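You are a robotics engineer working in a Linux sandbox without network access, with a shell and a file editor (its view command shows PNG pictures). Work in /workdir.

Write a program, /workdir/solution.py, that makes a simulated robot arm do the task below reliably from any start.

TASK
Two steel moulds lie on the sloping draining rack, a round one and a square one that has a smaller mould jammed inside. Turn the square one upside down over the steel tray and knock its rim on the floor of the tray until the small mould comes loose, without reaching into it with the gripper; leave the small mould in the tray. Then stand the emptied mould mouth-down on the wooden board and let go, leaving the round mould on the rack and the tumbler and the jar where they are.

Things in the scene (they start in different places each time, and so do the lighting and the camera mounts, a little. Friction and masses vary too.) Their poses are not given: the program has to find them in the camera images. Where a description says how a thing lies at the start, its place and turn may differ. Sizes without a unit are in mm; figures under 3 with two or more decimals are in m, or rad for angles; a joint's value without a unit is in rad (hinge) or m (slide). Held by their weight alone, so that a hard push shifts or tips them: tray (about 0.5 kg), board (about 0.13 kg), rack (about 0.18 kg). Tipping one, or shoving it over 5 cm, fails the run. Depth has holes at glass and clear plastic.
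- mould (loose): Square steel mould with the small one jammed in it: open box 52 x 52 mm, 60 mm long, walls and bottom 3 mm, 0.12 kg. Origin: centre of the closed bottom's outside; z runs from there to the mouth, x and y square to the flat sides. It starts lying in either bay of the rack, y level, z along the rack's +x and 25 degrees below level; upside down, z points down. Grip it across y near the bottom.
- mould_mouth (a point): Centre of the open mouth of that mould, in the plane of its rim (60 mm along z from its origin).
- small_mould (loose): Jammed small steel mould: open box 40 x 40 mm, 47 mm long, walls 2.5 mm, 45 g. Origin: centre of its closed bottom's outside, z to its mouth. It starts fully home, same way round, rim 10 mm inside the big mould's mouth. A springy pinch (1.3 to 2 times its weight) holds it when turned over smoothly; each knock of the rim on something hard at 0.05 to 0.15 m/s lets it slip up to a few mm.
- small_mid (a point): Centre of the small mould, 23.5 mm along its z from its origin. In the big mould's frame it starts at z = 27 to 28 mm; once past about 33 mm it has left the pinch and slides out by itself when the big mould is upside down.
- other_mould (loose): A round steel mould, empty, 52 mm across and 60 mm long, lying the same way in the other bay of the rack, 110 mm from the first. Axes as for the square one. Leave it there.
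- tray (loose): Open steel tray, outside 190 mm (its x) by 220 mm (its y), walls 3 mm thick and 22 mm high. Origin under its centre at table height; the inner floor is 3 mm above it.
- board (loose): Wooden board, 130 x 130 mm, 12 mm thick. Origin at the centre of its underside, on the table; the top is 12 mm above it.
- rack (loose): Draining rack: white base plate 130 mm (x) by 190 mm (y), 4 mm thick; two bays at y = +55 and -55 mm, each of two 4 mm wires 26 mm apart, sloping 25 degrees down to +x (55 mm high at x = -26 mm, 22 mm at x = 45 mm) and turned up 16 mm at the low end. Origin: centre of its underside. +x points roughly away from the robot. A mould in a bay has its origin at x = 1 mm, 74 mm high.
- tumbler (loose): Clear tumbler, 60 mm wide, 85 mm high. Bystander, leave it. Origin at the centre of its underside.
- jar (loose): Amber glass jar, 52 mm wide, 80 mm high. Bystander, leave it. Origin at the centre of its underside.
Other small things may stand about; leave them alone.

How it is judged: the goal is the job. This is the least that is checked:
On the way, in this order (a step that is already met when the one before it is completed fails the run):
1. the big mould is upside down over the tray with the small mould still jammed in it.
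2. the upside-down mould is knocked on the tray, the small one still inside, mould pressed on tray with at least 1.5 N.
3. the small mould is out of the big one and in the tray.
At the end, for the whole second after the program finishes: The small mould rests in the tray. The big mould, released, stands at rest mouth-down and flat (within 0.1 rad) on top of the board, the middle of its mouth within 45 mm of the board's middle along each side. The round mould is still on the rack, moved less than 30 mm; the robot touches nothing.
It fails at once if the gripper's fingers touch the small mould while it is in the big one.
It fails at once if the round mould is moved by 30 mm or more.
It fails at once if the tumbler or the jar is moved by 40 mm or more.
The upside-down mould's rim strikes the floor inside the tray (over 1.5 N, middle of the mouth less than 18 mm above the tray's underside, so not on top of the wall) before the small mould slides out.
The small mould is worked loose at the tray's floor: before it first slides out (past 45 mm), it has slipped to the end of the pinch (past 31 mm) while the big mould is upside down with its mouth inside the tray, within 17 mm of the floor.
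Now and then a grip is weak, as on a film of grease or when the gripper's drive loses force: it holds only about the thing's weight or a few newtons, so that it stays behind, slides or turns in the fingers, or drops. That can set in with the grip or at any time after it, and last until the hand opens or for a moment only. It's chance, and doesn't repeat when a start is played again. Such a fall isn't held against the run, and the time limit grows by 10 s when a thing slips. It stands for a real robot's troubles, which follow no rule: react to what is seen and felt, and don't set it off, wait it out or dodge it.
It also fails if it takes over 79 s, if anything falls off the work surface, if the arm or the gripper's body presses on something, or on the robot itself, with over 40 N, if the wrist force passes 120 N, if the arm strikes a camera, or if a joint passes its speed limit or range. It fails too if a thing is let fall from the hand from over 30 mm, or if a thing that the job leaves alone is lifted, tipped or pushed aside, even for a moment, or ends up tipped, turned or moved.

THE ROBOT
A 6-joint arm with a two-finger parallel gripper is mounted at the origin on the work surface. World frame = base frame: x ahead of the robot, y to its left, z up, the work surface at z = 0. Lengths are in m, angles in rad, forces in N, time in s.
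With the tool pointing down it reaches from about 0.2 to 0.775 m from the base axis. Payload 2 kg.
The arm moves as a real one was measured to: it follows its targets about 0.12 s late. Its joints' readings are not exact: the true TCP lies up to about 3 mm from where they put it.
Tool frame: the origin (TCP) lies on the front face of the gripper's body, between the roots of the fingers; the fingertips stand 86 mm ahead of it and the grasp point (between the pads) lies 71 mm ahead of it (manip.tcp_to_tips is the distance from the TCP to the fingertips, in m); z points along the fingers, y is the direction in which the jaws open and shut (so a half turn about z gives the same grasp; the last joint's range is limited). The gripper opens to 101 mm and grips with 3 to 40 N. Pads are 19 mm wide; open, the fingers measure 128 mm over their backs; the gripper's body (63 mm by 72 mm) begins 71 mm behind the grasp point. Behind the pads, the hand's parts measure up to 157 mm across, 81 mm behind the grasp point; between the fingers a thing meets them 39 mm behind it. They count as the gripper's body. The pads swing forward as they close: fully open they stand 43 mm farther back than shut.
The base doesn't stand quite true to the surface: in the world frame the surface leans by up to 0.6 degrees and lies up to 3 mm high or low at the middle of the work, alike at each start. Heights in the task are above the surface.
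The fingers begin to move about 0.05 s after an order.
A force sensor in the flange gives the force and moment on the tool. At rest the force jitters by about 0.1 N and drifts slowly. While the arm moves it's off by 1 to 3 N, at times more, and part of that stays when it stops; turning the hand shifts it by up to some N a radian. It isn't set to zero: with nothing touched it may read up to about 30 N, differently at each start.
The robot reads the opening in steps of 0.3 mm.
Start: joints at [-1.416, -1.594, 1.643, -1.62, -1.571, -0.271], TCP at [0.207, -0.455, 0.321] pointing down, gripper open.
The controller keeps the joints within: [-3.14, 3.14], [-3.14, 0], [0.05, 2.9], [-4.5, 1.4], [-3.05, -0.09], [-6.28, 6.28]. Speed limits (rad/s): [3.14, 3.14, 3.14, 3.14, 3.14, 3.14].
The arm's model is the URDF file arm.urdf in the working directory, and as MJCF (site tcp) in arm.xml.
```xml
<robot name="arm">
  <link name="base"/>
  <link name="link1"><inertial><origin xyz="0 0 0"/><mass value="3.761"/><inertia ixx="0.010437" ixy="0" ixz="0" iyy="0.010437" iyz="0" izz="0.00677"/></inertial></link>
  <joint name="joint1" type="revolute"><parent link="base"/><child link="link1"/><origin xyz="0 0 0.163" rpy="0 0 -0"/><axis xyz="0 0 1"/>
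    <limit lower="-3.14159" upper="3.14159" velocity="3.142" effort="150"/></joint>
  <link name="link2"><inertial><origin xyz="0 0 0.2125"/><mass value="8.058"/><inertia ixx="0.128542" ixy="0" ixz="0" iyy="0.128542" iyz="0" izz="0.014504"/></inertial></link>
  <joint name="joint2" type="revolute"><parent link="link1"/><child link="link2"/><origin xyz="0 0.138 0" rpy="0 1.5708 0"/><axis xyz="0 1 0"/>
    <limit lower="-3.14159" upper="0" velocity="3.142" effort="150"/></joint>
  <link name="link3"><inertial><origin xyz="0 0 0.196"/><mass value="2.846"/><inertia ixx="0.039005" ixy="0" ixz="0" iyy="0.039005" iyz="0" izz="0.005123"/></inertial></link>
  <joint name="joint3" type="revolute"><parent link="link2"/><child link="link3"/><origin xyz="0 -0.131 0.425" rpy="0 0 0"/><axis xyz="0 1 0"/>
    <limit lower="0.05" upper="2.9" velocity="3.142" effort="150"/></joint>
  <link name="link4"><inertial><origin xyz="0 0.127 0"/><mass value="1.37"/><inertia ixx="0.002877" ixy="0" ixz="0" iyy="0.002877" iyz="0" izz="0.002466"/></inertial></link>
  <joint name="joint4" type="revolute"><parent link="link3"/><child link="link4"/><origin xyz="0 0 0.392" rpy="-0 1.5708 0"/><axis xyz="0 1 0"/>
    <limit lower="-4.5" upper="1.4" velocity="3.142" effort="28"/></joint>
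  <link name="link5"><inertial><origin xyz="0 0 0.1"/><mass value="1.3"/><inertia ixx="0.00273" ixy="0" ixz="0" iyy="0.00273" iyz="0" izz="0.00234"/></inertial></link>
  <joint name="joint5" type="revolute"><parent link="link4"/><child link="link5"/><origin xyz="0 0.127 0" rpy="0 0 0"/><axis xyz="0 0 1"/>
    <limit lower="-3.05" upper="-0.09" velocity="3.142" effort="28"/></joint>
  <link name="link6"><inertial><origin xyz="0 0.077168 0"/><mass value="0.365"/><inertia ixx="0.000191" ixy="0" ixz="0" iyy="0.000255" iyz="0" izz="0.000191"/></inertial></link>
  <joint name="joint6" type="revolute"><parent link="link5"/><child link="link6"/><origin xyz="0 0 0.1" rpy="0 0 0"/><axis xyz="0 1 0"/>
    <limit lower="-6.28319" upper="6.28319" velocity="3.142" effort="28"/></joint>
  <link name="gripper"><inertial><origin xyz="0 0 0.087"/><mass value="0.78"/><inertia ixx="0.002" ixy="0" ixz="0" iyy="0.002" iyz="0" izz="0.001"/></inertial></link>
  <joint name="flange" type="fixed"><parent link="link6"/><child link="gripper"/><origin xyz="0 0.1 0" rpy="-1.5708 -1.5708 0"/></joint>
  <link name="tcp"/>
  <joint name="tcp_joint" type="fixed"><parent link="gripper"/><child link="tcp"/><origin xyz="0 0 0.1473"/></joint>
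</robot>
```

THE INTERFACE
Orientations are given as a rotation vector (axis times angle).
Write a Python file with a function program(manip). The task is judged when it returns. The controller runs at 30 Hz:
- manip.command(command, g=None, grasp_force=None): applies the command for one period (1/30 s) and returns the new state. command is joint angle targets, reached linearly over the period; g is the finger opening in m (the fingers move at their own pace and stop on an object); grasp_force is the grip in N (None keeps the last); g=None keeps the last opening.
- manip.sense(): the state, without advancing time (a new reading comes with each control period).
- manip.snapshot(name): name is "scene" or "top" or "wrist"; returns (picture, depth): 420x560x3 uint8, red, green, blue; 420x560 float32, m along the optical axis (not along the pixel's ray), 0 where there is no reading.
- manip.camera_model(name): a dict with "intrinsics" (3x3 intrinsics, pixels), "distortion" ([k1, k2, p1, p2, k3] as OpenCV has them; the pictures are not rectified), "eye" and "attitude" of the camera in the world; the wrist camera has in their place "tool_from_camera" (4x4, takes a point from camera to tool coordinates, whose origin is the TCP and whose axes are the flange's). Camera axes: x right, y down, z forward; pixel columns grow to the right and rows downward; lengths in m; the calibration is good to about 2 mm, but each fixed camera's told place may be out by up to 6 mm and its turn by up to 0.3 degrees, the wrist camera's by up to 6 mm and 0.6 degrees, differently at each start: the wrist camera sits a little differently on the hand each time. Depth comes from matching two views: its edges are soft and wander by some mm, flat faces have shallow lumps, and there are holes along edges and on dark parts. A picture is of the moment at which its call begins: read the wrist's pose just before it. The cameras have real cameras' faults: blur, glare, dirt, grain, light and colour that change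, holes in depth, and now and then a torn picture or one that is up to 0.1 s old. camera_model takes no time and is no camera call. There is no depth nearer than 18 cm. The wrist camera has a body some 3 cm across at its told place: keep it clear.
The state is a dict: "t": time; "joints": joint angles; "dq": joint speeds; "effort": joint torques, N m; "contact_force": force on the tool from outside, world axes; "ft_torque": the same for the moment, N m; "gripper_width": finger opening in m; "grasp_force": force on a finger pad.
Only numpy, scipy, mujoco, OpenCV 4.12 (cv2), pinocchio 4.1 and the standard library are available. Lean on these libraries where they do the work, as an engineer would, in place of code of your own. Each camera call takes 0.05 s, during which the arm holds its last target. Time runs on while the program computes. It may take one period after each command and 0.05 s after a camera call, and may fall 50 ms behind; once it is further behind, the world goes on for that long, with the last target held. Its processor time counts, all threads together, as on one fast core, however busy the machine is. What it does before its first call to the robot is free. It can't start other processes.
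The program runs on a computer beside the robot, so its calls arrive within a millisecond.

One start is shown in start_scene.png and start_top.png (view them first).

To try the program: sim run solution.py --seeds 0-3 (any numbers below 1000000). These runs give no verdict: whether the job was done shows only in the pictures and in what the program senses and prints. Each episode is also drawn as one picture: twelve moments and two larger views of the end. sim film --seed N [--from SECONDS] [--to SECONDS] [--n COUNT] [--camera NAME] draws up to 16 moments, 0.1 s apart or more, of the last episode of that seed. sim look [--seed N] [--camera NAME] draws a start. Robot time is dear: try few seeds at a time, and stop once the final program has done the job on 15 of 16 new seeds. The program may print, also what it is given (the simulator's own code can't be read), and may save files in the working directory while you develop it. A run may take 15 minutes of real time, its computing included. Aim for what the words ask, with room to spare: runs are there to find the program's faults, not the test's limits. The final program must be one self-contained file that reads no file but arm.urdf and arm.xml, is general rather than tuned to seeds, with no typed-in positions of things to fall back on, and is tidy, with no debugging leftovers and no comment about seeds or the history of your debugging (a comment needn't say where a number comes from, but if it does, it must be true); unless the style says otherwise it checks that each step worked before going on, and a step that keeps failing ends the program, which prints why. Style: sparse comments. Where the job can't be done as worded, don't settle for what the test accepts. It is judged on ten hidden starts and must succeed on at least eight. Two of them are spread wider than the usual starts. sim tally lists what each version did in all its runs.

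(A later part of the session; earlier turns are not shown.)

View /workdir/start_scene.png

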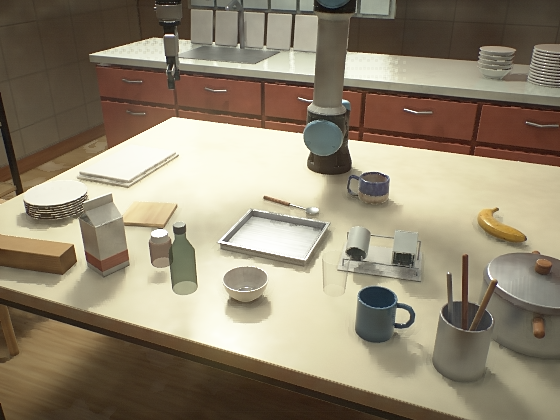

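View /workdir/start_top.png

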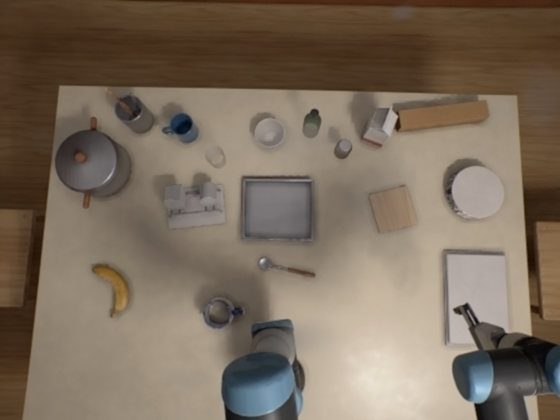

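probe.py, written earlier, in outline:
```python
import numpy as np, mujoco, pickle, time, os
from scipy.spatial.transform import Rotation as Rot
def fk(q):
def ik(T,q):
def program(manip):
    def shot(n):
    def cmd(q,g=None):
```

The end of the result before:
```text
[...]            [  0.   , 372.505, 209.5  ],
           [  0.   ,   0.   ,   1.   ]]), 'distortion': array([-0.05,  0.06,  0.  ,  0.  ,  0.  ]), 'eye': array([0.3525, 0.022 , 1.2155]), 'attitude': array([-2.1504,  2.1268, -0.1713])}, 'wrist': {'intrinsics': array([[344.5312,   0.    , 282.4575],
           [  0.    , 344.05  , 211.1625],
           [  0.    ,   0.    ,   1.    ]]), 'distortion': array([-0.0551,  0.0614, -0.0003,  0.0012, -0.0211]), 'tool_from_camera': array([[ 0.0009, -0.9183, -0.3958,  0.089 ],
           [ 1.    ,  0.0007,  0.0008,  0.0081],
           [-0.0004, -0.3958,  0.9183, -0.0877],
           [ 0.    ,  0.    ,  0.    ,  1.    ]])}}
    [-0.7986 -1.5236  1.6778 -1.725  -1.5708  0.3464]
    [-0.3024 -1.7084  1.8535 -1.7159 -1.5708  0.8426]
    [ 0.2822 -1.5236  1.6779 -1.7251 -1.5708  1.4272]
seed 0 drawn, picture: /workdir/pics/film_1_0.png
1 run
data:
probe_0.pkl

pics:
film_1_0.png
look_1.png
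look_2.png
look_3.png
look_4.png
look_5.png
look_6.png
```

```bash
cd /workdir; cat > v.py <<'E'
import pickle,cv2,numpy as np,sys
def dv(d,lo,hi):
    c=cv2.applyColorMap(np.clip((d-lo)/(hi-lo)*255,0,255).astype(np.uint8),cv2.COLORMAP_TURBO); c[d==0]=0; return c
if __name__=='__main__':
  o=pickle.load(open('data/probe_0.pkl','rb')); S=o['shots']
  W=[s for s in S if s[0]=='wrist']
  cv2.imwrite('m.png',np.vstack([np.hstack([s[2][...,::-1] for s in W[1:4]]),np.hstack([dv(s[3],.25,.48) for s in W[1:4]]),np.hstack([s[2][...,::-1] for s in (W[4],W[5],W[7])])]))
  from probe import fk
  for q,s in o['log'][-27:]: print(round(s['t'],3),round(fk(q)[2,3]*1e3,2),round(fk(s['joints'])[2,3]*1e3,2),s['contact_force'].round(2))
  print([round(s['gripper_width'],4) for q,s in o['log'][-125:-25]])
E
python v.py
```

View /workdir/m.png

View /workdir/pics/film_1_0.png

```text
10.45 280.0 280.0 [ 2.94  5.7  -9.53]
10.483 280.0 279.99 [ 3.07  5.66 -9.43]
10.617 276.67 279.99 [ 2.85  5.65 -9.14]
10.65 273.33 279.64 [ 3.19  5.5  -8.2 ]
10.683 270.0 278.38 [ 3.47  5.69 -8.04]
10.717 266.67 276.36 [ 2.96  5.52 -7.7 ]
10.75 263.33 273.77 [ 2.56  5.44 -8.6 ]
10.783 260.0 270.83 [ 2.39  5.37 -8.89]
10.817 256.67 267.72 [ 2.73  5.16 -9.06]
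10.85 253.33 264.48 [ 2.66  5.63 -9.46]
10.883 250.0 261.24 [ 2.94  5.8  -8.82]
10.917 246.67 257.93 [ 3.5   5.64 -9.63]
10.95 246.67 254.63 [ 3.61  5.57 -9.77]
10.983 246.67 251.66 [  3.35   5.58 -10.45]
11.017 246.67 249.54 [  3.18   5.53 -10.3 ]
11.05 246.67 248.24 [ 3.33  5.81 -9.96]
11.083 246.67 247.58 [  2.86   5.46 -10.12]
11.117 246.67 247.16 [ 2.5   5.42 -9.86]
11.15 246.67 246.93 [ 2.65  5.68 -9.82]
11.183 246.67 246.82 [ 2.74  5.7  -9.74]
11.217 246.67 246.75 [  2.47   5.82 -10.01]
11.25 246.67 246.71 [ 2.69  5.58 -9.63]
11.283 246.67 246.69 [ 2.7   5.49 -9.73]
11.317 246.67 246.69 [ 2.47  5.51 -9.76]
11.35 246.67 246.68 [ 2.59  5.66 -9.66]
11.383 246.67 246.68 [ 2.44  5.56 -9.65]
11.417 246.67 246.66 [ 2.53  5.4  -9.58]
[0.1008, 0.1, 0.0983, 0.096, 0.0932, 0.09, 0.0866, 0.0829, 0.0804, 0.0801, 0.0801, 0.0801, 0.0801, 0.0801, 0.0801, 0.0801, 0.0801, 0.0801, 0.0801, 0.0801, 0.0801, 0.0801, 0.0801, 0.0801, 0.0801, 0.0801, 0.079, 0.075, 0.0707, 0.0665, 0.0622, 0.0579, 0.054, 0.0523, 0.052, 0.052, 0.052, 0.052, 0.052, 0.052, 0.052, 0.052, 0.052, 0.052, 0.052, 0.052, 0.052, 0.052, 0.052, 0.052, 0.052, 0.0508, 0.0469, 0.0429, 0.0386, 0.0344, 0.0301, 0.0258, 0.0216, 0.0202, 0.0199, 0.0199, 0.0199, 0.0199, 0.0199, 0.0199, 0.0199, 0.0199, 0.0199, 0.0199, 0.0199, 0.0199, 0.0199, 0.0199, 0.0199, 0.0199, 0.0187, 0.0151, 0.0108, 0.0065, 0.0023, 0.0003, 0.0, 0.0, -0.0, -0.0, -0.0, -0.0, -0.0, -0.0, -0.0, -0.0, -0.0, -0.0, -0.0, -0.0, -0.0, -0.0, -0.0, -0.0]
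```

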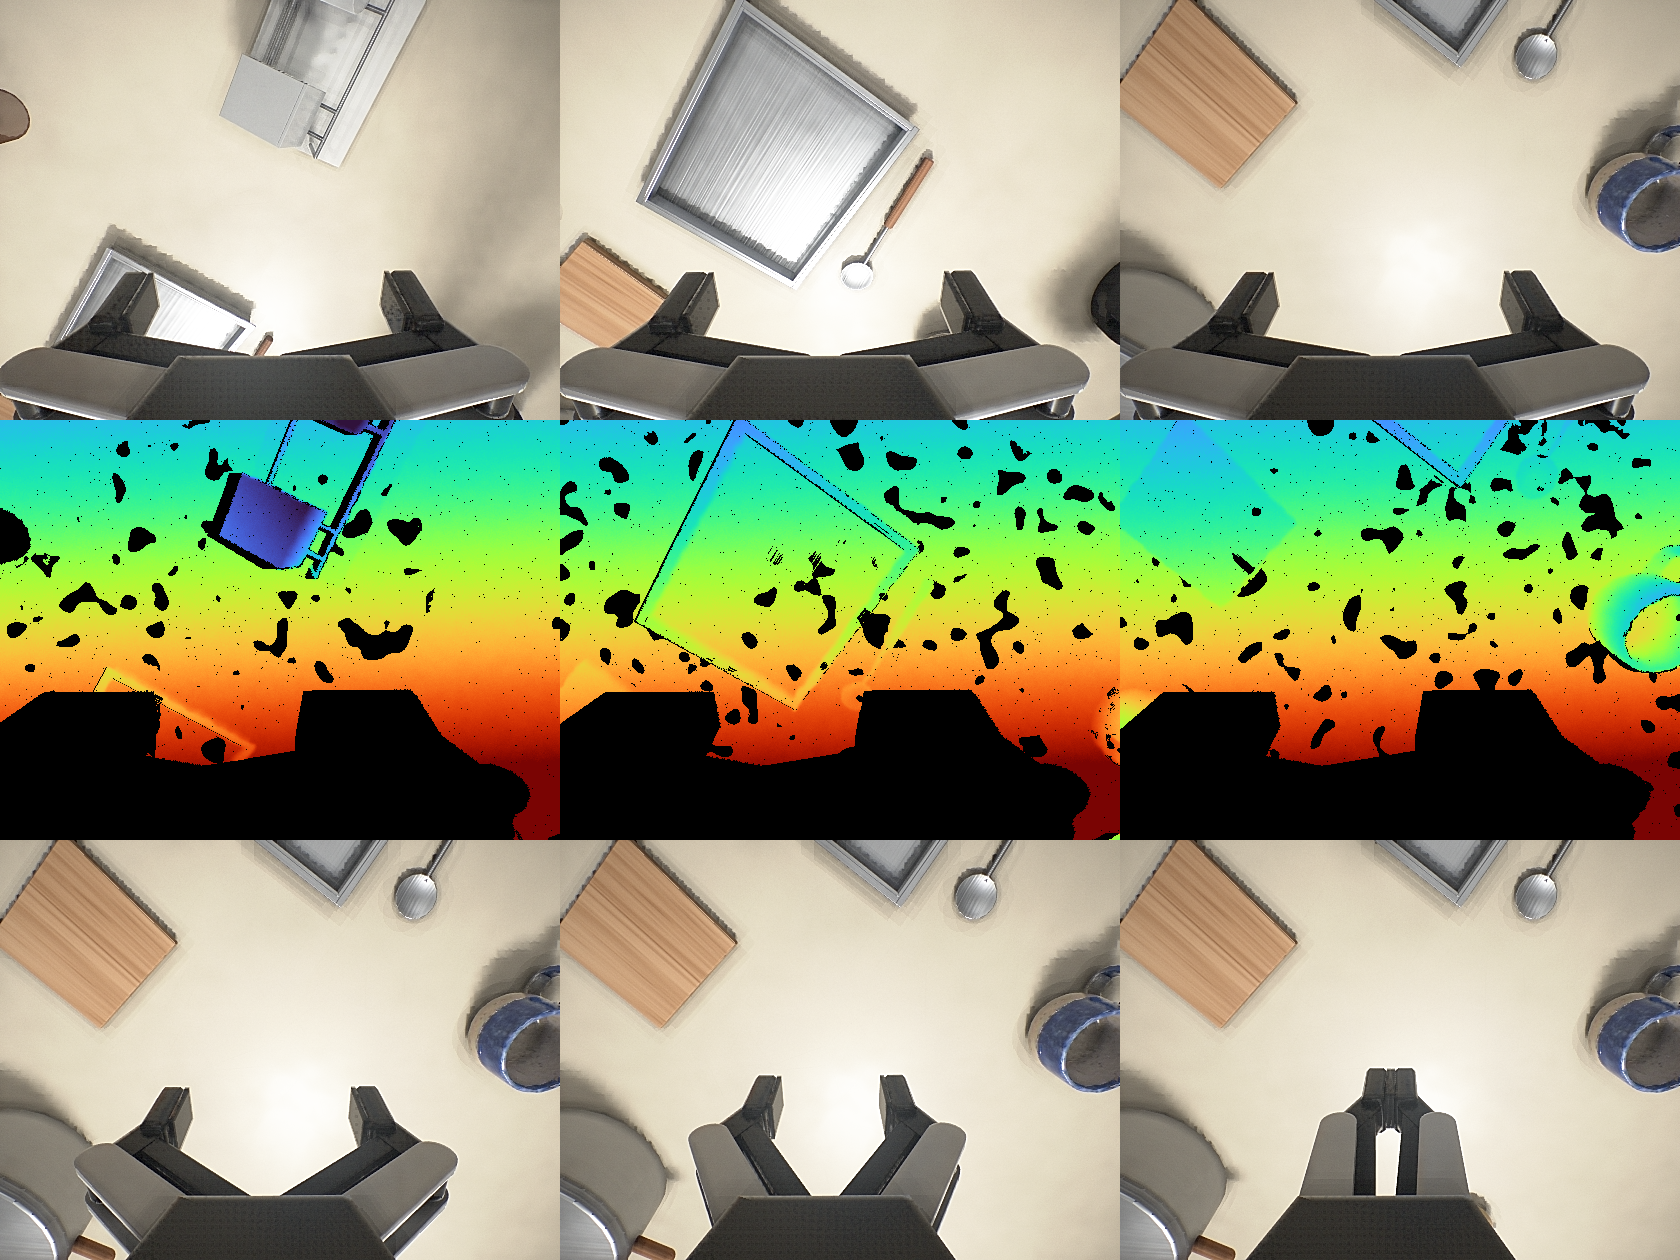

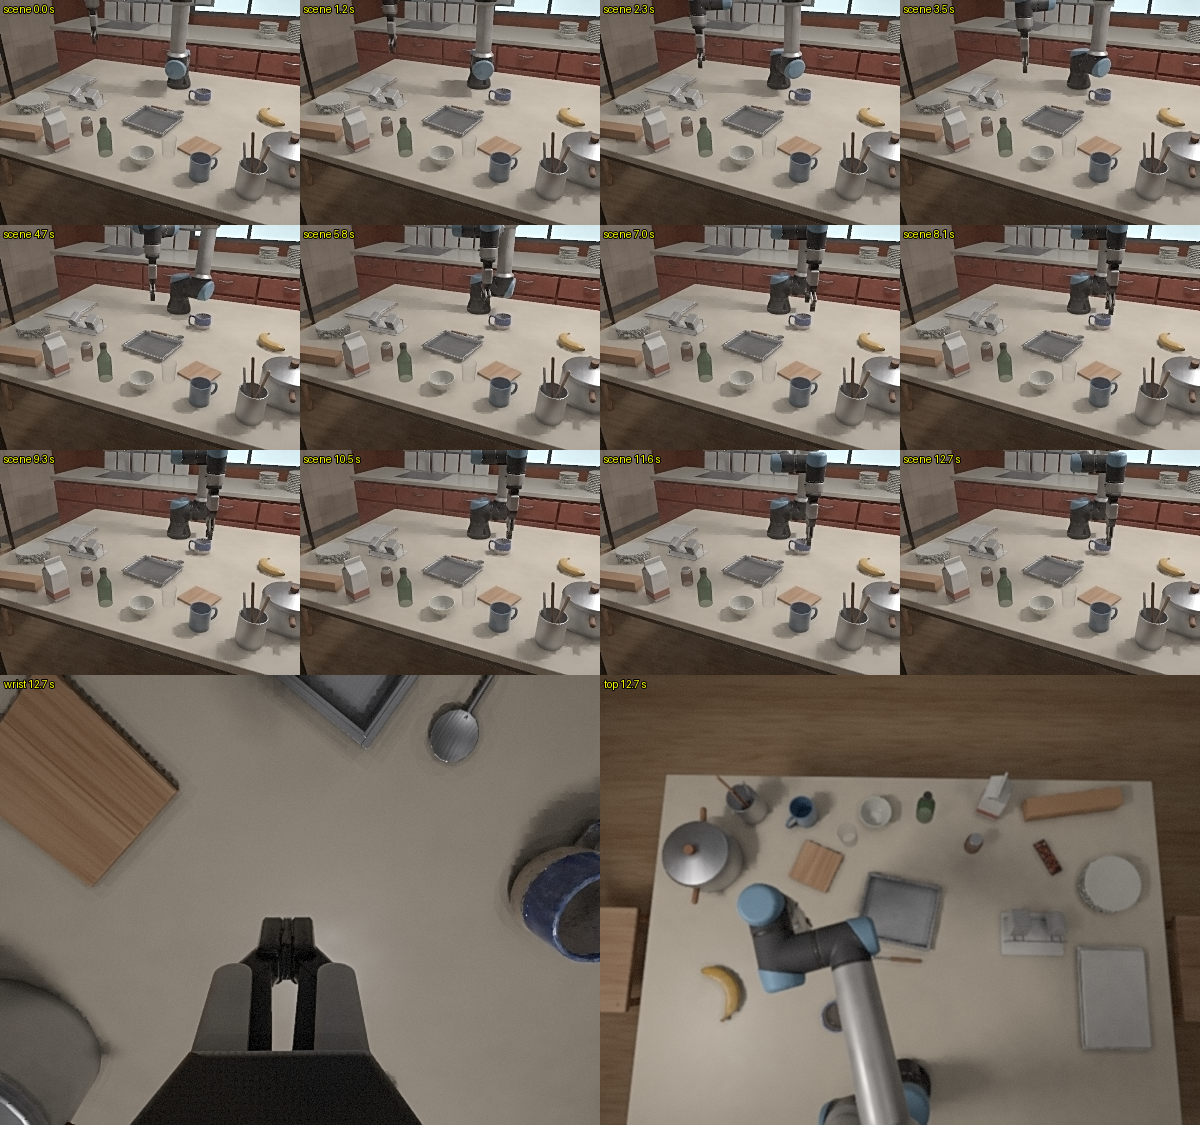

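```bash
cd /workdir; cat > v2.py <<'E'
import pickle,cv2,numpy as np
from v import dv
from scipy.spatial.transform import Rotation as Rot
o=pickle.load(open('data/probe_0.pkl','rb')); S=o['shots']
def cloud(s):
    c=o['cams'][s[0]]
    uv=np.stack(np.meshgrid(np.arange(560.),np.arange(420.)),-1).reshape(-1,1,2)
    r=cv2.undistortPoints(uv,c['intrinsics'],c['distortion']).reshape(420,560,2); r=np.dstack([r,np.ones((420,560))])
    if s[0]=='wrist': T=s[1]@c['tool_from_camera']
    else: T=np.eye(4);T[:3,:3]=Rot.from_rotvec(c['attitude']).as_matrix();T[:3,3]=c['eye']
    P=(r*s[3][...,None])@T[:3,:3].T+T[:3,3]; return P
I=[]
for i in(0,1,3,6,7,8):
    P=cloud(S[i]); z=P[...,2].copy(); ok=(S[i][3]>0)&(abs(z)<.02)
    A=np.c_[P[ok][:,:2],np.ones(ok.sum())]; w=np.ones(len(A),bool)
    for k in range(6):
        co=np.linalg.lstsq(A[w],z[ok][w],rcond=None)[0]; r=z[ok]-A@co; w=abs(r)<2.5*r[w].std()
    print(S[i][0],co,r[w].std())
    z=z-P[...,0]*co[0]-P[...,1]*co[1]-co[2]; z[S[i][3]==0]=0
    I.append(dv(z,-.01,.03))
cv2.imwrite('m.png',np.vstack([np.hstack(I[:3]),np.hstack(I[3:])]))
E
python v2.py
```

View /workdir/m.png

```text
top [ 0.00566815 -0.00141578  0.00049791] 0.0031886647164864443
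top [ 0.00549308 -0.0013519   0.00061792] 0.0031985068577233327
scene [0.00592007 0.00204946 0.00338695] 0.002911308140781518
wrist [0.01250126 0.00755964 0.00061186] 0.0007878384929430264
wrist [ 0.01302001  0.00712589 -0.00109831] 0.0014227062963027887
wrist [ 0.01121894  0.00439447 -0.00256122] 0.0008001029826736253
```

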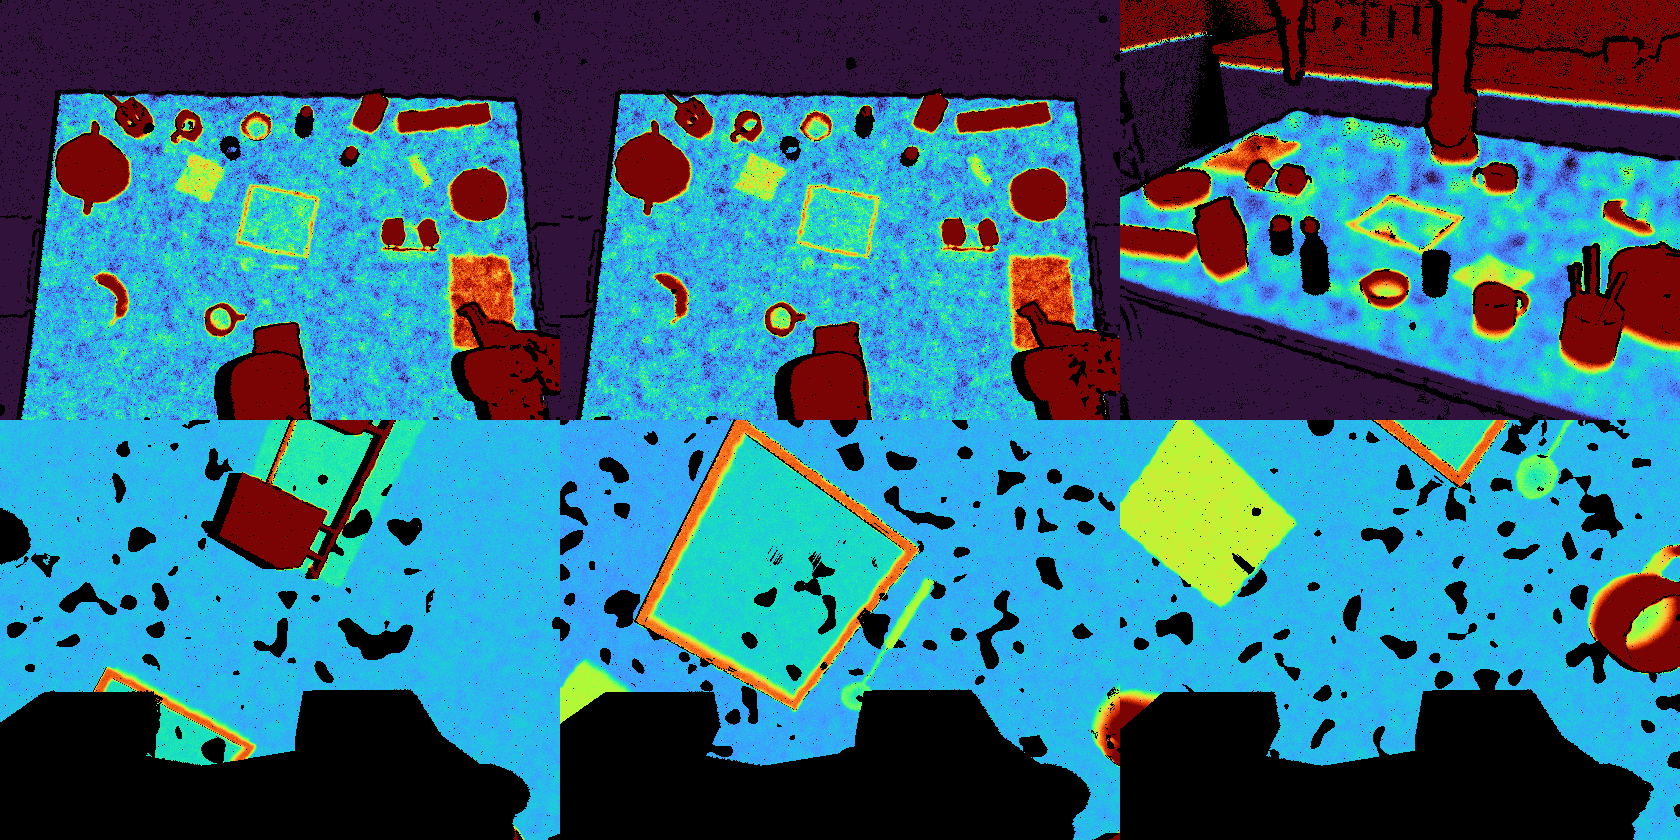

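```bash
cd /workdir; cat > solution.py <<'E'
"""Knock the jammed small mould out of the square one, then stand the square one on the board."""
from collections import namedtuple

import cv2
import mujoco
import numpy as np
from scipy.spatial import cKDTree
from scipy.spatial.transform import Rotation

cv2.setNumThreads(1)

DT = 1 / 30
UP = np.array([0.0, 0.0, 1.0])
WIDTH, LENGTH = 0.052, 0.060
SMALL_WIDTH, SMALL_LENGTH = 0.040, 0.047
SLOPE = np.radians(25)
TRAY_FLOOR, BOARD_TOP = 0.003, 0.012
PAD = 0.0615           # TCP to the middle of the pads when they are a mould's width apart
GRIP_DEPTH = 0.014     # middle of the pads to the mould's bottom
GRIP_FORCE = 40.0
WIDE, AJAR = 0.101, 0.078
CELL = 0.004
MAP_CORNER, MAP_SHAPE = np.array([0.0, -0.72]), (250, 360)

Face = namedtuple("Face", "centre normal along length width")


class Failed(Exception):
    """The job cannot go on."""


class Slipped(Exception):
    """The mould is not, or no longer, held as planned."""


def frame(rotation=None, position=(0, 0, 0)):
    T = np.eye(4)
    if rotation is not None:
        T[:3, :3] = rotation
    T[:3, 3] = position
    return T


def shifted(T, offset):
    return frame(T[:3, :3], T[:3, 3] + offset)


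def attitude(heading, dip):
    """Axes with y level and z pointing along the heading, dip below level."""
    return Rotation.from_euler("ZY", [heading, np.pi / 2 + dip]).as_matrix() @ np.diag([-1.0, -1.0, 1.0])


def bearing(v):
    return np.arctan2(v[1], v[0])


def level(heading):
    return np.array([np.cos(heading), np.sin(heading), 0.0])


def wrap(angle):
    return (angle + np.pi) % (2 * np.pi) - np.pi


def ease(u):
    return u ** 3 * (10 - 15 * u + 6 * u * u)


def between(A, B, u):
    turn = Rotation.from_matrix(B[:3, :3] @ A[:3, :3].T).as_rotvec()
    return frame(Rotation.from_rotvec(u * turn).as_matrix() @ A[:3, :3], (1 - u) * A[:3, 3] + u * B[:3, 3])


class Kinematics:
    """All hand poses are those of the point between the pads, with the tool's axes."""

    # Body, start, end, radius, number of spheres.
    LIMBS = [("link1", (0, 0, -0.10), (0, 0, 0.02), 0.070, 3),
             ("link2", (0, 0, 0), (0, 0, 0.42), 0.058, 9),
             ("link3", (0, 0, 0), (0, 0, 0.39), 0.045, 8),
             ("link4", (0, 0, 0), (0, 0.127, 0), 0.048, 4),
             ("link5", (0, 0, -0.02), (0, 0, 0.1), 0.048, 4),
             ("link6", (0, -0.02, 0), (0, 0.1, 0), 0.046, 4),
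             ("gripper", (0, 0, 0.03), (0, 0, 0.12), 0.045, 3),
             ("gripper", (0, -0.055, 0.14), (0, 0.055, 0.14), 0.025, 4),
             ("gripper", (0, -0.045, 0.18), (0, 0.045, 0.18), 0.016, 2),
             ("gripper", (0.05, 0.008, 0.055), (0.089, 0.008, 0.06), 0.028, 2)]

    def __init__(self):
        self.model = mujoco.MjModel.from_xml_path("arm.xml")
        self.data = mujoco.MjData(self.model)
        self.low = np.array([-3.14, -3.14, 0.05, -4.5, -3.05, -6.28]) + 0.06
        self.high = np.array([3.14, 0, 2.9, 1.4, -0.09, 6.28]) - 0.06
        spheres = [(self.model.body(name).id, p, r) for name, a, b, r, n in self.LIMBS for p in np.linspace(a, b, n)]
        self.body, self.offset, self.radius = map(np.array, zip(*spheres))
        self.pairs = np.nonzero((self.body[:, None] <= 2) & (self.body >= 4) | (self.body[:, None] == 3) & (self.body == 7))

    def forward(self, q):
        self.data.qpos[:] = q
        mujoco.mj_kinematics(self.model, self.data)
        R = self.data.site_xmat[0].reshape(3, 3)
        return frame(R, self.data.site_xpos[0] + PAD * R[:, 2])

    def inverse(self, T, q=None):
        """Joints for a hand pose, or None if there are none within the limits."""
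        if q is None:
            pan = bearing(T[:3, 3]) - 0.3
            q = [pan, -1.5, 1.8, -1.87, -np.pi / 2, wrap(pan - bearing(np.cross(T[:3, 1], -UP)))]
        q, J = np.array(q, float), np.zeros((6, 6))
        for _ in range(40):
            now = self.forward(q)
            error = np.r_[T[:3, 3] - now[:3, 3], cv2.Rodrigues(T[:3, :3] @ now[:3, :3].T)[0].ravel()]
            if np.abs(error).max() < 2e-5:
                return q if np.all((q > self.low) & (q < self.high)) else None
            mujoco.mj_comPos(self.model, self.data)
            mujoco.mj_jac(self.model, self.data, J[:3], J[3:], now[:3, 3].copy(), self.body[-1])
            step = np.linalg.solve(J.T @ J + 1e-5 * np.eye(6), J.T @ error)
            q += step / max(1, np.abs(step).max() / 0.4)
        return None

    def spheres(self, q):
        self.forward(q)
        return self.data.xpos[self.body] + np.einsum("nij,nj->ni", self.data.xmat[self.body].reshape(-1, 3, 3), self.offset)

    def clearance(self, T, obstacles):
        """Least gap from the arm to itself, the table and the obstacles; -1 if out of reach."""
        q = self.inverse(T)
        if q is None or q[2] < 0.45 or abs(q[4] + np.pi / 2) > 1.25:
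            return -1.0
        c, r, (i, j), outer = self.spheres(q), self.radius, self.pairs, self.body >= 3
        return min((np.linalg.norm(c[i] - c[j], axis=1) - r[i] - r[j]).min(), (c[outer, 2] - r[outer]).min(),
                   (obstacles.query(c[outer], distance_upper_bound=0.15)[0] - r[outer]).min())


class Arm:
    def __init__(self, manip, kin):
        self.manip, self.kin = manip, kin
        self.state = manip.sense()
        self.q = np.array(self.state["joints"])
        self.holding = False

    @property
    def target(self):
        return self.kin.forward(self.q)

    @property
    def pose(self):
        return self.kin.forward(self.manip.sense()["joints"])

    def step(self, q, opening=None, force=None):
        self.q = q
        self.state = self.manip.command(q, opening, force)

    @property
    def emptied(self):
        return self.holding and self.state["gripper_width"] < WIDTH - 0.005

    def check_held(self):
        if self.emptied:
            self.holding = False
            raise Slipped("the mould left the fingers")

    def solve(self, T, q):
        q = self.kin.inverse(T, q)
        if q is None:
            raise Failed(f"cannot reach {T[:3, 3].round(3)}")
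        return q

    def servo(self, T):
        self.step(self.solve(T, self.q))
        self.check_held()

    def wait(self, seconds):
        """Hold still; returns the mean force over the last half of the wait."""
        forces = []
        for _ in range(round(seconds / DT)):
            self.step(self.q)
            self.check_held()
            forces.append(self.state["contact_force"])
        return np.mean(forces[len(forces) // 2:], axis=0)

    def follow(self, path, seconds, opening=None, force_limit=None):
        """Run evenly spaced joint waypoints, starting and stopping smoothly."""
        path = np.array(path)
        knots = np.linspace(0, 1, len(path))
        seconds = max(seconds, 1.875 * np.abs(np.diff(path, axis=0)).max() * (len(path) - 1) / 2.2)
        ticks, rest, lost = int(np.ceil(seconds / DT)), self.state["contact_force"], False
        u, brake = 0.0, 1.0
        while u < 1 and brake > 0:
            u = min(1.0, u + brake / ticks)
            self.step(np.array([np.interp(ease(u), knots, joint) for joint in path.T]), opening)
            if force_limit and np.linalg.norm(self.state["contact_force"] - rest) > force_limit:
                self.step(np.array(self.state["joints"]))
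                return False
            lost = lost or self.emptied
            brake -= 0.2 * lost
        self.check_held()
        return True

    def move(self, T, speed=0.3, spin=1.2, opening=None, force_limit=None):
        """Straight move at the given mean speeds; False if the force limit stopped it."""
        start = self.target
        distance = np.linalg.norm(T[:3, 3] - start[:3, 3])
        angle = Rotation.from_matrix(T[:3, :3] @ start[:3, :3].T).magnitude()
        path = [self.q]
        for u in np.linspace(0, 1, 4 + int(distance / 0.02 + angle / 0.1))[1:]:
            path.append(self.solve(between(start, T, u), path[-1]))
        seconds = max(0.35, distance / speed, angle / spin, np.sqrt(5.8 * distance / 1.5))
        return self.follow(path, seconds, opening, force_limit)

    def swing(self, T, opening=None):
        """Move in joint space, for travel well above the table."""
        goal = self.solve(T, None)
        goal[5] = self.q[5] + wrap(goal[5] - self.q[5])
        if abs(goal[5]) > 4.0:
            goal[5] = wrap(goal[5])
        seconds = max(0.6, np.sqrt(5.8 * np.abs(goal - self.q)[:3].max() / 4.0))
        self.follow([self.q, goal], seconds, opening)

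    def fingers(self, opening, force=None):
        widths = []
        while len(widths) < 45 and (len(widths) < 7 or np.ptp(widths[-4:]) > 0.0004):
            self.step(self.q, opening, force)
            widths.append(self.state["gripper_width"])
        return widths[-1]

    def touch_down(self, travel, speed=0.012, threshold=3.0):
        """Lower until something is felt; returns the hand's pose at the touch, or None."""
        rest, start = self.wait(0.3)[2], self.target
        for drop in np.arange(0, travel, speed * DT):
            self.servo(shifted(start, -drop * UP))
            push = self.state["contact_force"][2] - rest
            if push > threshold:
                touch = shifted(start, (self.pose[2, 3] - start[2, 3]) * UP)
                self.servo(touch)
                return touch
            rest += 0.03 * push
        return None


class Camera:
    def __init__(self, manip, name):
        self.manip, self.name = manip, name
        model = manip.camera_model(name)
        self.K, self.distortion = np.array(model["intrinsics"]), np.array(model["distortion"])
        if name == "wrist":
            self.mount = shifted(np.array(model["tool_from_camera"]), -PAD * UP)
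        else:
            self.mount = frame(Rotation.from_rotvec(model["attitude"]).as_matrix(), model["eye"])
        x, y = cv2.initInverseRectificationMap(self.K, self.distortion, None, np.eye(3), (560, 420), cv2.CV_32FC1)
        self.rays = np.dstack([x, y, np.ones_like(x)])

    def cloud(self, hand=np.eye(4)):
        """World points for every pixel, NaN where there is no depth."""
        depth = self.manip.snapshot(self.name)[1]
        T = (hand @ self.mount)[:3].astype(np.float32)
        return cv2.transform(self.rays * np.where(depth > 0, depth, np.nan)[..., None], T)


def fit_table(points):
    """Coefficients of the table's plane, z = a x + b y + c."""
    p = points[np.abs(points[:, 2]) < 0.02][::7]
    A, keep = np.c_[p[:, :2], np.ones(len(p))], np.ones(len(p), bool)
    for _ in range(5):
        plane = np.linalg.lstsq(A[keep], p[keep, 2], rcond=None)[0]
        residual = p[:, 2] - A @ plane
        keep = np.abs(residual) < 2.2 * residual[keep].std()
    return plane


def tray_shape(x, y):
    inset = np.minimum(0.095 - np.abs(x), 0.110 - np.abs(y))
    return np.select([inset > 0.007, inset > -0.003], [TRAY_FLOOR, 0.018], 0), inset > -0.015


def board_shape(x, y):
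    inset = 0.065 - np.maximum(np.abs(x), np.abs(y))
    return np.where(inset > 0, BOARD_TOP, 0), inset > -0.02


def rack_shape(x, y):
    moulds = (np.abs(np.abs(y) - 0.055) < 0.026) & (x > -0.005) & (x < 0.066)
    inset = np.minimum(0.07 - np.abs(x), 0.095 - np.abs(y))
    return np.where(moulds, 0.098 - (x - 0.012) * np.tan(SLOPE), 0.004 * (inset > 0)), inset > -0.015


class Survey:
    """The table as the top camera sees it: tray, board, rack and whatever stands in the way."""

    def __init__(self, camera, arm):
        clouds = np.array([camera.cloud() for _ in range(3)])
        points = clouds[np.isfinite(clouds[..., 2])]
        cells = ((points[:, :2] - MAP_CORNER) / CELL).round().astype(int)
        keep = np.all((cells >= 0) & (cells < MAP_SHAPE), axis=1) & (points[:, 2] > -0.03)
        points, cells = points[keep], np.ravel_multi_index(cells[keep].T, MAP_SHAPE)
        self.plane = fit_table(points)
        count = np.bincount(cells, minlength=np.prod(MAP_SHAPE)).reshape(MAP_SHAPE).astype(np.float32)
        total = np.bincount(cells, points[:, 2] - self.table(points), count.size).reshape(MAP_SHAPE).astype(np.float32)
        self.height = total / np.maximum(count, 1)
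        self.seen = np.float32(count > 0)

        self.rack, self.rack_heading = self.match("rack", rack_shape, 0.11, np.radians(np.arange(-90, 91, 7.5)))
        self.tray, self.tray_heading = self.match("tray", tray_shape, 0.03, np.radians(np.arange(-90, 90, 5)))
        self.board, self.board_heading = self.match("board", board_shape, 0.03, np.radians(np.arange(-45, 45, 7.5)))
        self.obstacles = self.find_obstacles(camera, clouds, arm)

    def table(self, p):
        return p[..., :2] @ self.plane[:2] + self.plane[2]

    def match(self, name, shape, ceiling, headings):
        """Place and heading at which a shape explains the height map best."""
        height = np.minimum(self.height, ceiling)
        u, v = np.mgrid[-40:41, -40:41] * CELL
        x, y = np.indices(MAP_SHAPE) * CELL + MAP_CORNER[:, None, None]
        in_reach = (np.hypot(x, y) > 0.25) & (np.hypot(x, y) < 0.85)
        best = (np.inf,)
        for heading in headings:
            c, s = np.cos(heading), np.sin(heading)
            model, mask = map(np.float32, shape(c * u + s * v, c * v - s * u))
            misfit = cv2.filter2D(height ** 2, -1, mask) - 2 * cv2.filter2D(height, -1, model)
            misfit = np.where(in_reach, 1 + misfit / (model ** 2).sum(), np.inf)
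            cell = np.unravel_index(misfit.argmin(), MAP_SHAPE)
            best = min(best, (misfit[cell], cell, heading))
        misfit, cell, heading = best
        print(name, misfit, x[cell], y[cell], np.degrees(heading))
        if misfit > 0.75:
            raise Failed(f"cannot find the {name}")
        place = np.array([x[cell], y[cell], 0.0])
        return place + self.table(place) * UP, heading

    def find_obstacles(self, camera, clouds, arm):
        tops = clouds[0][::2, ::2].reshape(-1, 3)
        tops = tops[(tops[:, 2] > 0.016) & (tops[:, 2] < 0.3) & (np.linalg.norm(tops[:, :2], axis=1) > 0.14)]
        # Glass shows as a hole in the depth.
        holes = cv2.morphologyEx(np.uint8(np.isnan(clouds[..., 2]).all(axis=0)), cv2.MORPH_OPEN, np.ones((5, 5)))
        rays, eye = camera.rays[holes > 0] @ camera.mount[:3, :3].T, camera.mount[:3, 3]
        glass = eye + rays * ((0.085 - eye[2]) / rays[:, 2:])
        for place, radius in ((self.rack, 0.11), (self.tray, 0.12), (self.board, 0.07), (np.zeros(3), 0.2)):
            glass = glass[np.linalg.norm((glass - place)[:, :2], axis=1) > radius]
        tops = np.vstack([tops, glass])
        tops = tops[cKDTree(arm.kin.spheres(arm.q)).query(tops)[0] > 0.09]
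        columns = np.vstack([tops - drop * UP for drop in np.arange(0, 0.2, 0.02)])
        return cKDTree(np.unique((columns[columns[:, 2] > 0.01] / 0.008).round(), axis=0) * 0.008)


def fit_plane(points):
    centre = points.mean(axis=0)
    spread, axes = np.linalg.eigh(np.cov(points.T))
    return centre, axes[:, 0] * np.copysign(1, axes[2, 0]), np.sqrt(abs(spread[0]))


def find_faces(cloud, near, radius):
    """Flat, upward rectangles at about a mould's height, grown from a grid of seed pixels."""
    mask = (cloud[..., 2] > 0.028) & (cloud[..., 2] < 0.135)
    mask &= np.hypot(cloud[..., 0] - near[0], cloud[..., 1] - near[1]) < radius
    unused, faces = mask.copy(), []
    for row, col in 12 * np.argwhere(mask[::12, ::12]):
        patch = np.s_[max(row - 6, 0):row + 7, max(col - 6, 0):col + 7]
        if unused[patch].sum() < 140:
            continue
        centre, normal, roughness = fit_plane(cloud[patch][mask[patch]])
        if normal[2] < 0.65 or roughness > 0.0006:
            continue
        top, left = max(row - 130, 0), max(col - 130, 0)
        window = np.s_[top:row + 130, left:col + 130]
        points = cloud[window]
        distance = np.where(mask[window], np.linalg.norm(points - np.float32(centre), axis=2), np.inf)
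        for reach in (0.015, 0.035, 0.09, 0.09):
            flat = (distance < reach) & (np.abs(points @ np.float32(normal) - centre @ normal) < 0.0018)
            if flat.sum() < 100:
                break
            solid = cv2.morphologyEx(np.uint8(flat), cv2.MORPH_CLOSE, np.ones((3, 3)))
            labels = cv2.connectedComponents(cv2.morphologyEx(solid, cv2.MORPH_OPEN, np.ones((9, 9))))[1]
            flat &= (labels == labels[row - top, col - left]) & (labels > 0)
            if flat.sum() < 100:
                break
            centre, normal, _ = fit_plane(points[flat][::3])
        else:
            unused[window] &= ~flat
            faces.append(outline(points[flat], centre, normal))
    return [face for face in faces if face.normal[2] > 0.65]


def outline(points, centre, normal):
    """The tightest rectangle round coplanar points."""
    e1 = np.cross([0, 1, 0], normal)
    e1 /= np.linalg.norm(e1)
    axes = np.array([e1, np.cross(normal, e1)])
    middle, (a, b), angle = cv2.minAreaRect(np.float32((points - centre) @ axes.T * 1000))
    angle = np.radians(angle + 90 * (b > a))
    return Face(centre + np.array(middle) @ axes / 1000, normal, level(angle)[:2] @ axes, max(a, b) / 1000, min(a, b) / 1000)
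E
cat > dev.py <<'E'
import pickle,os,time,numpy as np
class Log:
    def __init__(s,m): s.m=m; s.o={'shots':[],'log':[],'cams':{n:m.camera_model(n) for n in('top','wrist','scene')}}; s.tcp_to_tips=m.tcp_to_tips
    def sense(s): return s.m.sense()
    def camera_model(s,n): return s.m.camera_model(n)
    def command(s,q,g=None,f=None):
        r=s.m.command(q,g,f); s.o['log'].append((np.array(q),r)); return r
    def snapshot(s,n):
        st=s.m.sense(); r=s.m.snapshot(n); s.o['shots'].append((n,st,*r)); return r
    def save(s):
        f=f'data/r{len(os.listdir("data"))}_{os.getpid()}.pkl'; pickle.dump(s.o,open(f,'wb')); print('saved',f)
E
cat > t1.py <<'E'
exec(open('solution.py').read()); exec(open('dev.py').read())
def program(m):
    np.set_printoptions(precision=4,suppress=True)
    kin=Kinematics(); m=Log(m)
    try: run(m,kin)
    finally: m.save()
def run(m,kin):
    arm=Arm(m,kin); top=Camera(m,'top'); w=Camera(m,'wrist'); S=Survey(top,arm); print('t',m.sense()['t'])
    def view(p,h,dip,dist):
        R=attitude(h,dip); return frame(R,p-R@(w.mount@[0,-.12*dist,dist,1])[:3])
    def look(p,r):
        arm.wait(.35); F=find_faces(w.cloud(arm.pose),p,r); print(m.sense()['t'])
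        for f in F:
            if f.width>.03: print('  ',f)
        return max(F,key=lambda f:f.width)
    h=S.rack_heading; p=S.rack+.04*level(h)+.085*UP
    arm.swing(view(p,h-1.4,np.pi/2,.32)); f=look(p,.13); obs=[(f.centre,arm.pose[:3,:3])]
    h=bearing(f.normal)
    for dip in(1.75,1.0):
        arm.move(view(f.centre,h,dip,.28)); f=look(f.centre,.06); obs.append((f.centre,arm.pose[:3,:3]))
    A=np.vstack([np.c_[np.eye(3),-R] for c,R in obs]+[np.c_[np.zeros((3,3)),.2*np.eye(3)]]); b=np.r_[np.concatenate([c for c,R in obs]),0,0,0]
    x=np.linalg.lstsq(A,b,rcond=None)[0]; print('cal',x,A@x-b)
    w.mount[:3,3]+=x[3:]
    al=f.along*np.sign(-f.along[2]); h=bearing(al); RM=attitude(h,SLOPE)
    pad=x[:3]-RM[:,0]*WIDTH/2-RM[:,2]*(LENGTH/2-GRIP_DEPTH)
    print('pad',pad,[round(kin.clearance(frame(attitude(h,np.radians(a)),pad),S.obstacles),3) for a in range(35,75,5)])
    beta=np.radians(28)
    G=frame(attitude(h,SLOPE+beta),pad)
    arm.move(shifted(G,-.06*G[:3,2]),opening=AJAR); arm.move(G,speed=.08,force_limit=12); arm.wait(.2); print('f',arm.wait(.2))
    print('width',arm.fingers(0.0,40),arm.wait(.2),arm.state['grasp_force']); w.cloud()
    arm.move(shifted(G,.04*UP),speed=.08); arm.wait(.3); w.cloud()
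    arm.move(shifted(G,.1*UP)); ht=bearing(S.tray)
    arm.move(frame(attitude(ht,SLOPE+beta),S.tray+.165*UP)); arm.wait(.3); w.cloud()
    K=frame(attitude(ht,np.pi/2+beta),S.tray+(TRAY_FLOOR+LENGTH-GRIP_DEPTH)*UP)
    arm.move(shifted(K,.04*UP),spin=.8); arm.wait(.3); w.cloud(); m.snapshot('scene')
    arm.move(shifted(K,.012*UP)); C=arm.touch_down(.03); print('touch',C[2,3]-K[2,3],m.sense()['t'])
    arm.move(shifted(C,.011*UP)); print(arm.wait(.5))
    for depth in (.004,.005,.006,.006,.006,.006,.006,.006):
        t=m.sense()['t']
        for z in list(np.linspace(.011,-depth,6)[1:])+list(np.linspace(-depth,.011,4)[1:]): arm.servo(shifted(C,z*UP))
        print(t,arm.wait(.7),arm.state['ft_torque'])
    arm.move(shifted(C,.075*UP),speed=.06); arm.wait(.3); w.cloud(); m.snapshot('scene')
    arm.move(shifted(C,.085*UP-.04*level(ht))); arm.wait(.3); print(find_faces(w.cloud(arm.pose),S.tray,.08))
E
sim run t1.py --seeds 0
```

```text
seed 0: stopped at 3.78 s: the program stopped with an error, or used up its computing time (3.78 s, 0.72 s of it while the program computed)
  peaks (forces smoothed over 0.04 s; joint_speed as a share of its limit): {'wrist_N': 2.33, 'joint_speed': 0.59}
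  printed:
    Traceback (most recent call last):
      File "/workdir/t1.py", line 5, in program
        try: run(m,kin)
             ~~~^^^^^^^
      File "/workdir/t1.py", line 20, in run
        arm.move(view(f.centre,h,dip,.28)); f=look(f.centre,.06); obs.append((f.centre,arm.pose[:3,:3]))
                                              ~~~~^^^^^^^^^^^^^^
      File "/workdir/t1.py", line 15, in look
        return max(F,key=lambda f:f.width)
    ValueError: max() iterable argument is empty
    rack 0.21096343 0.444 -0.38799999999999996 0.0
    tray 0.58138645 0.512 0.028000000000000025 -10.0
    board 0.09254348 0.652 0.28800000000000003 -22.5
    t 0.875
    2.1917
       Face(centre=array([ 0.4843, -0.3228,  0.0893]), normal=array([0.41  , 0.001 , 0.9121]), along=array([ 0.9117,  0.0272, -0.4099]), length=0.05970368957519531, width=0.05248215866088867)
    3.775
    saved data/r1_2749.pkl
seed 0 drawn, picture: /workdir/pics/film_2_0.png
1 run
```

```bash
cd /workdir; cat > show.py <<'E'
import pickle,cv2,numpy as np,sys,glob,os
from v import dv
f=sys.argv[1] if sys.argv[1]!='-' else max(glob.glob('data/r*'),key=os.path.getmtime)
o=pickle.load(open(f,'rb')); S=[s for s in o['shots'] if s[0]!='top']
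if len(sys.argv)>2: S=[S[i] for i in eval(sys.argv[2])]
T=[]
for s in S:
    a=np.ascontiguousarray(s[2][...,::-1]); cv2.putText(a,'%.1f'%s[1]['t'],(5,20),0,.7,(0,0,255),2)
    T.append(np.vstack([a,dv(s[3],.17,.4) if s[0]=='wrist' else dv(s[3],.8,1.6)]))
n=min(4,len(T))
while len(T)%n: T.append(T[0]*0)
cv2.imwrite('m.png',np.vstack([np.hstack(T[i:i+n]) for i in range(0,len(T),n)]))
E
python show.py -
```

View /workdir/m.png

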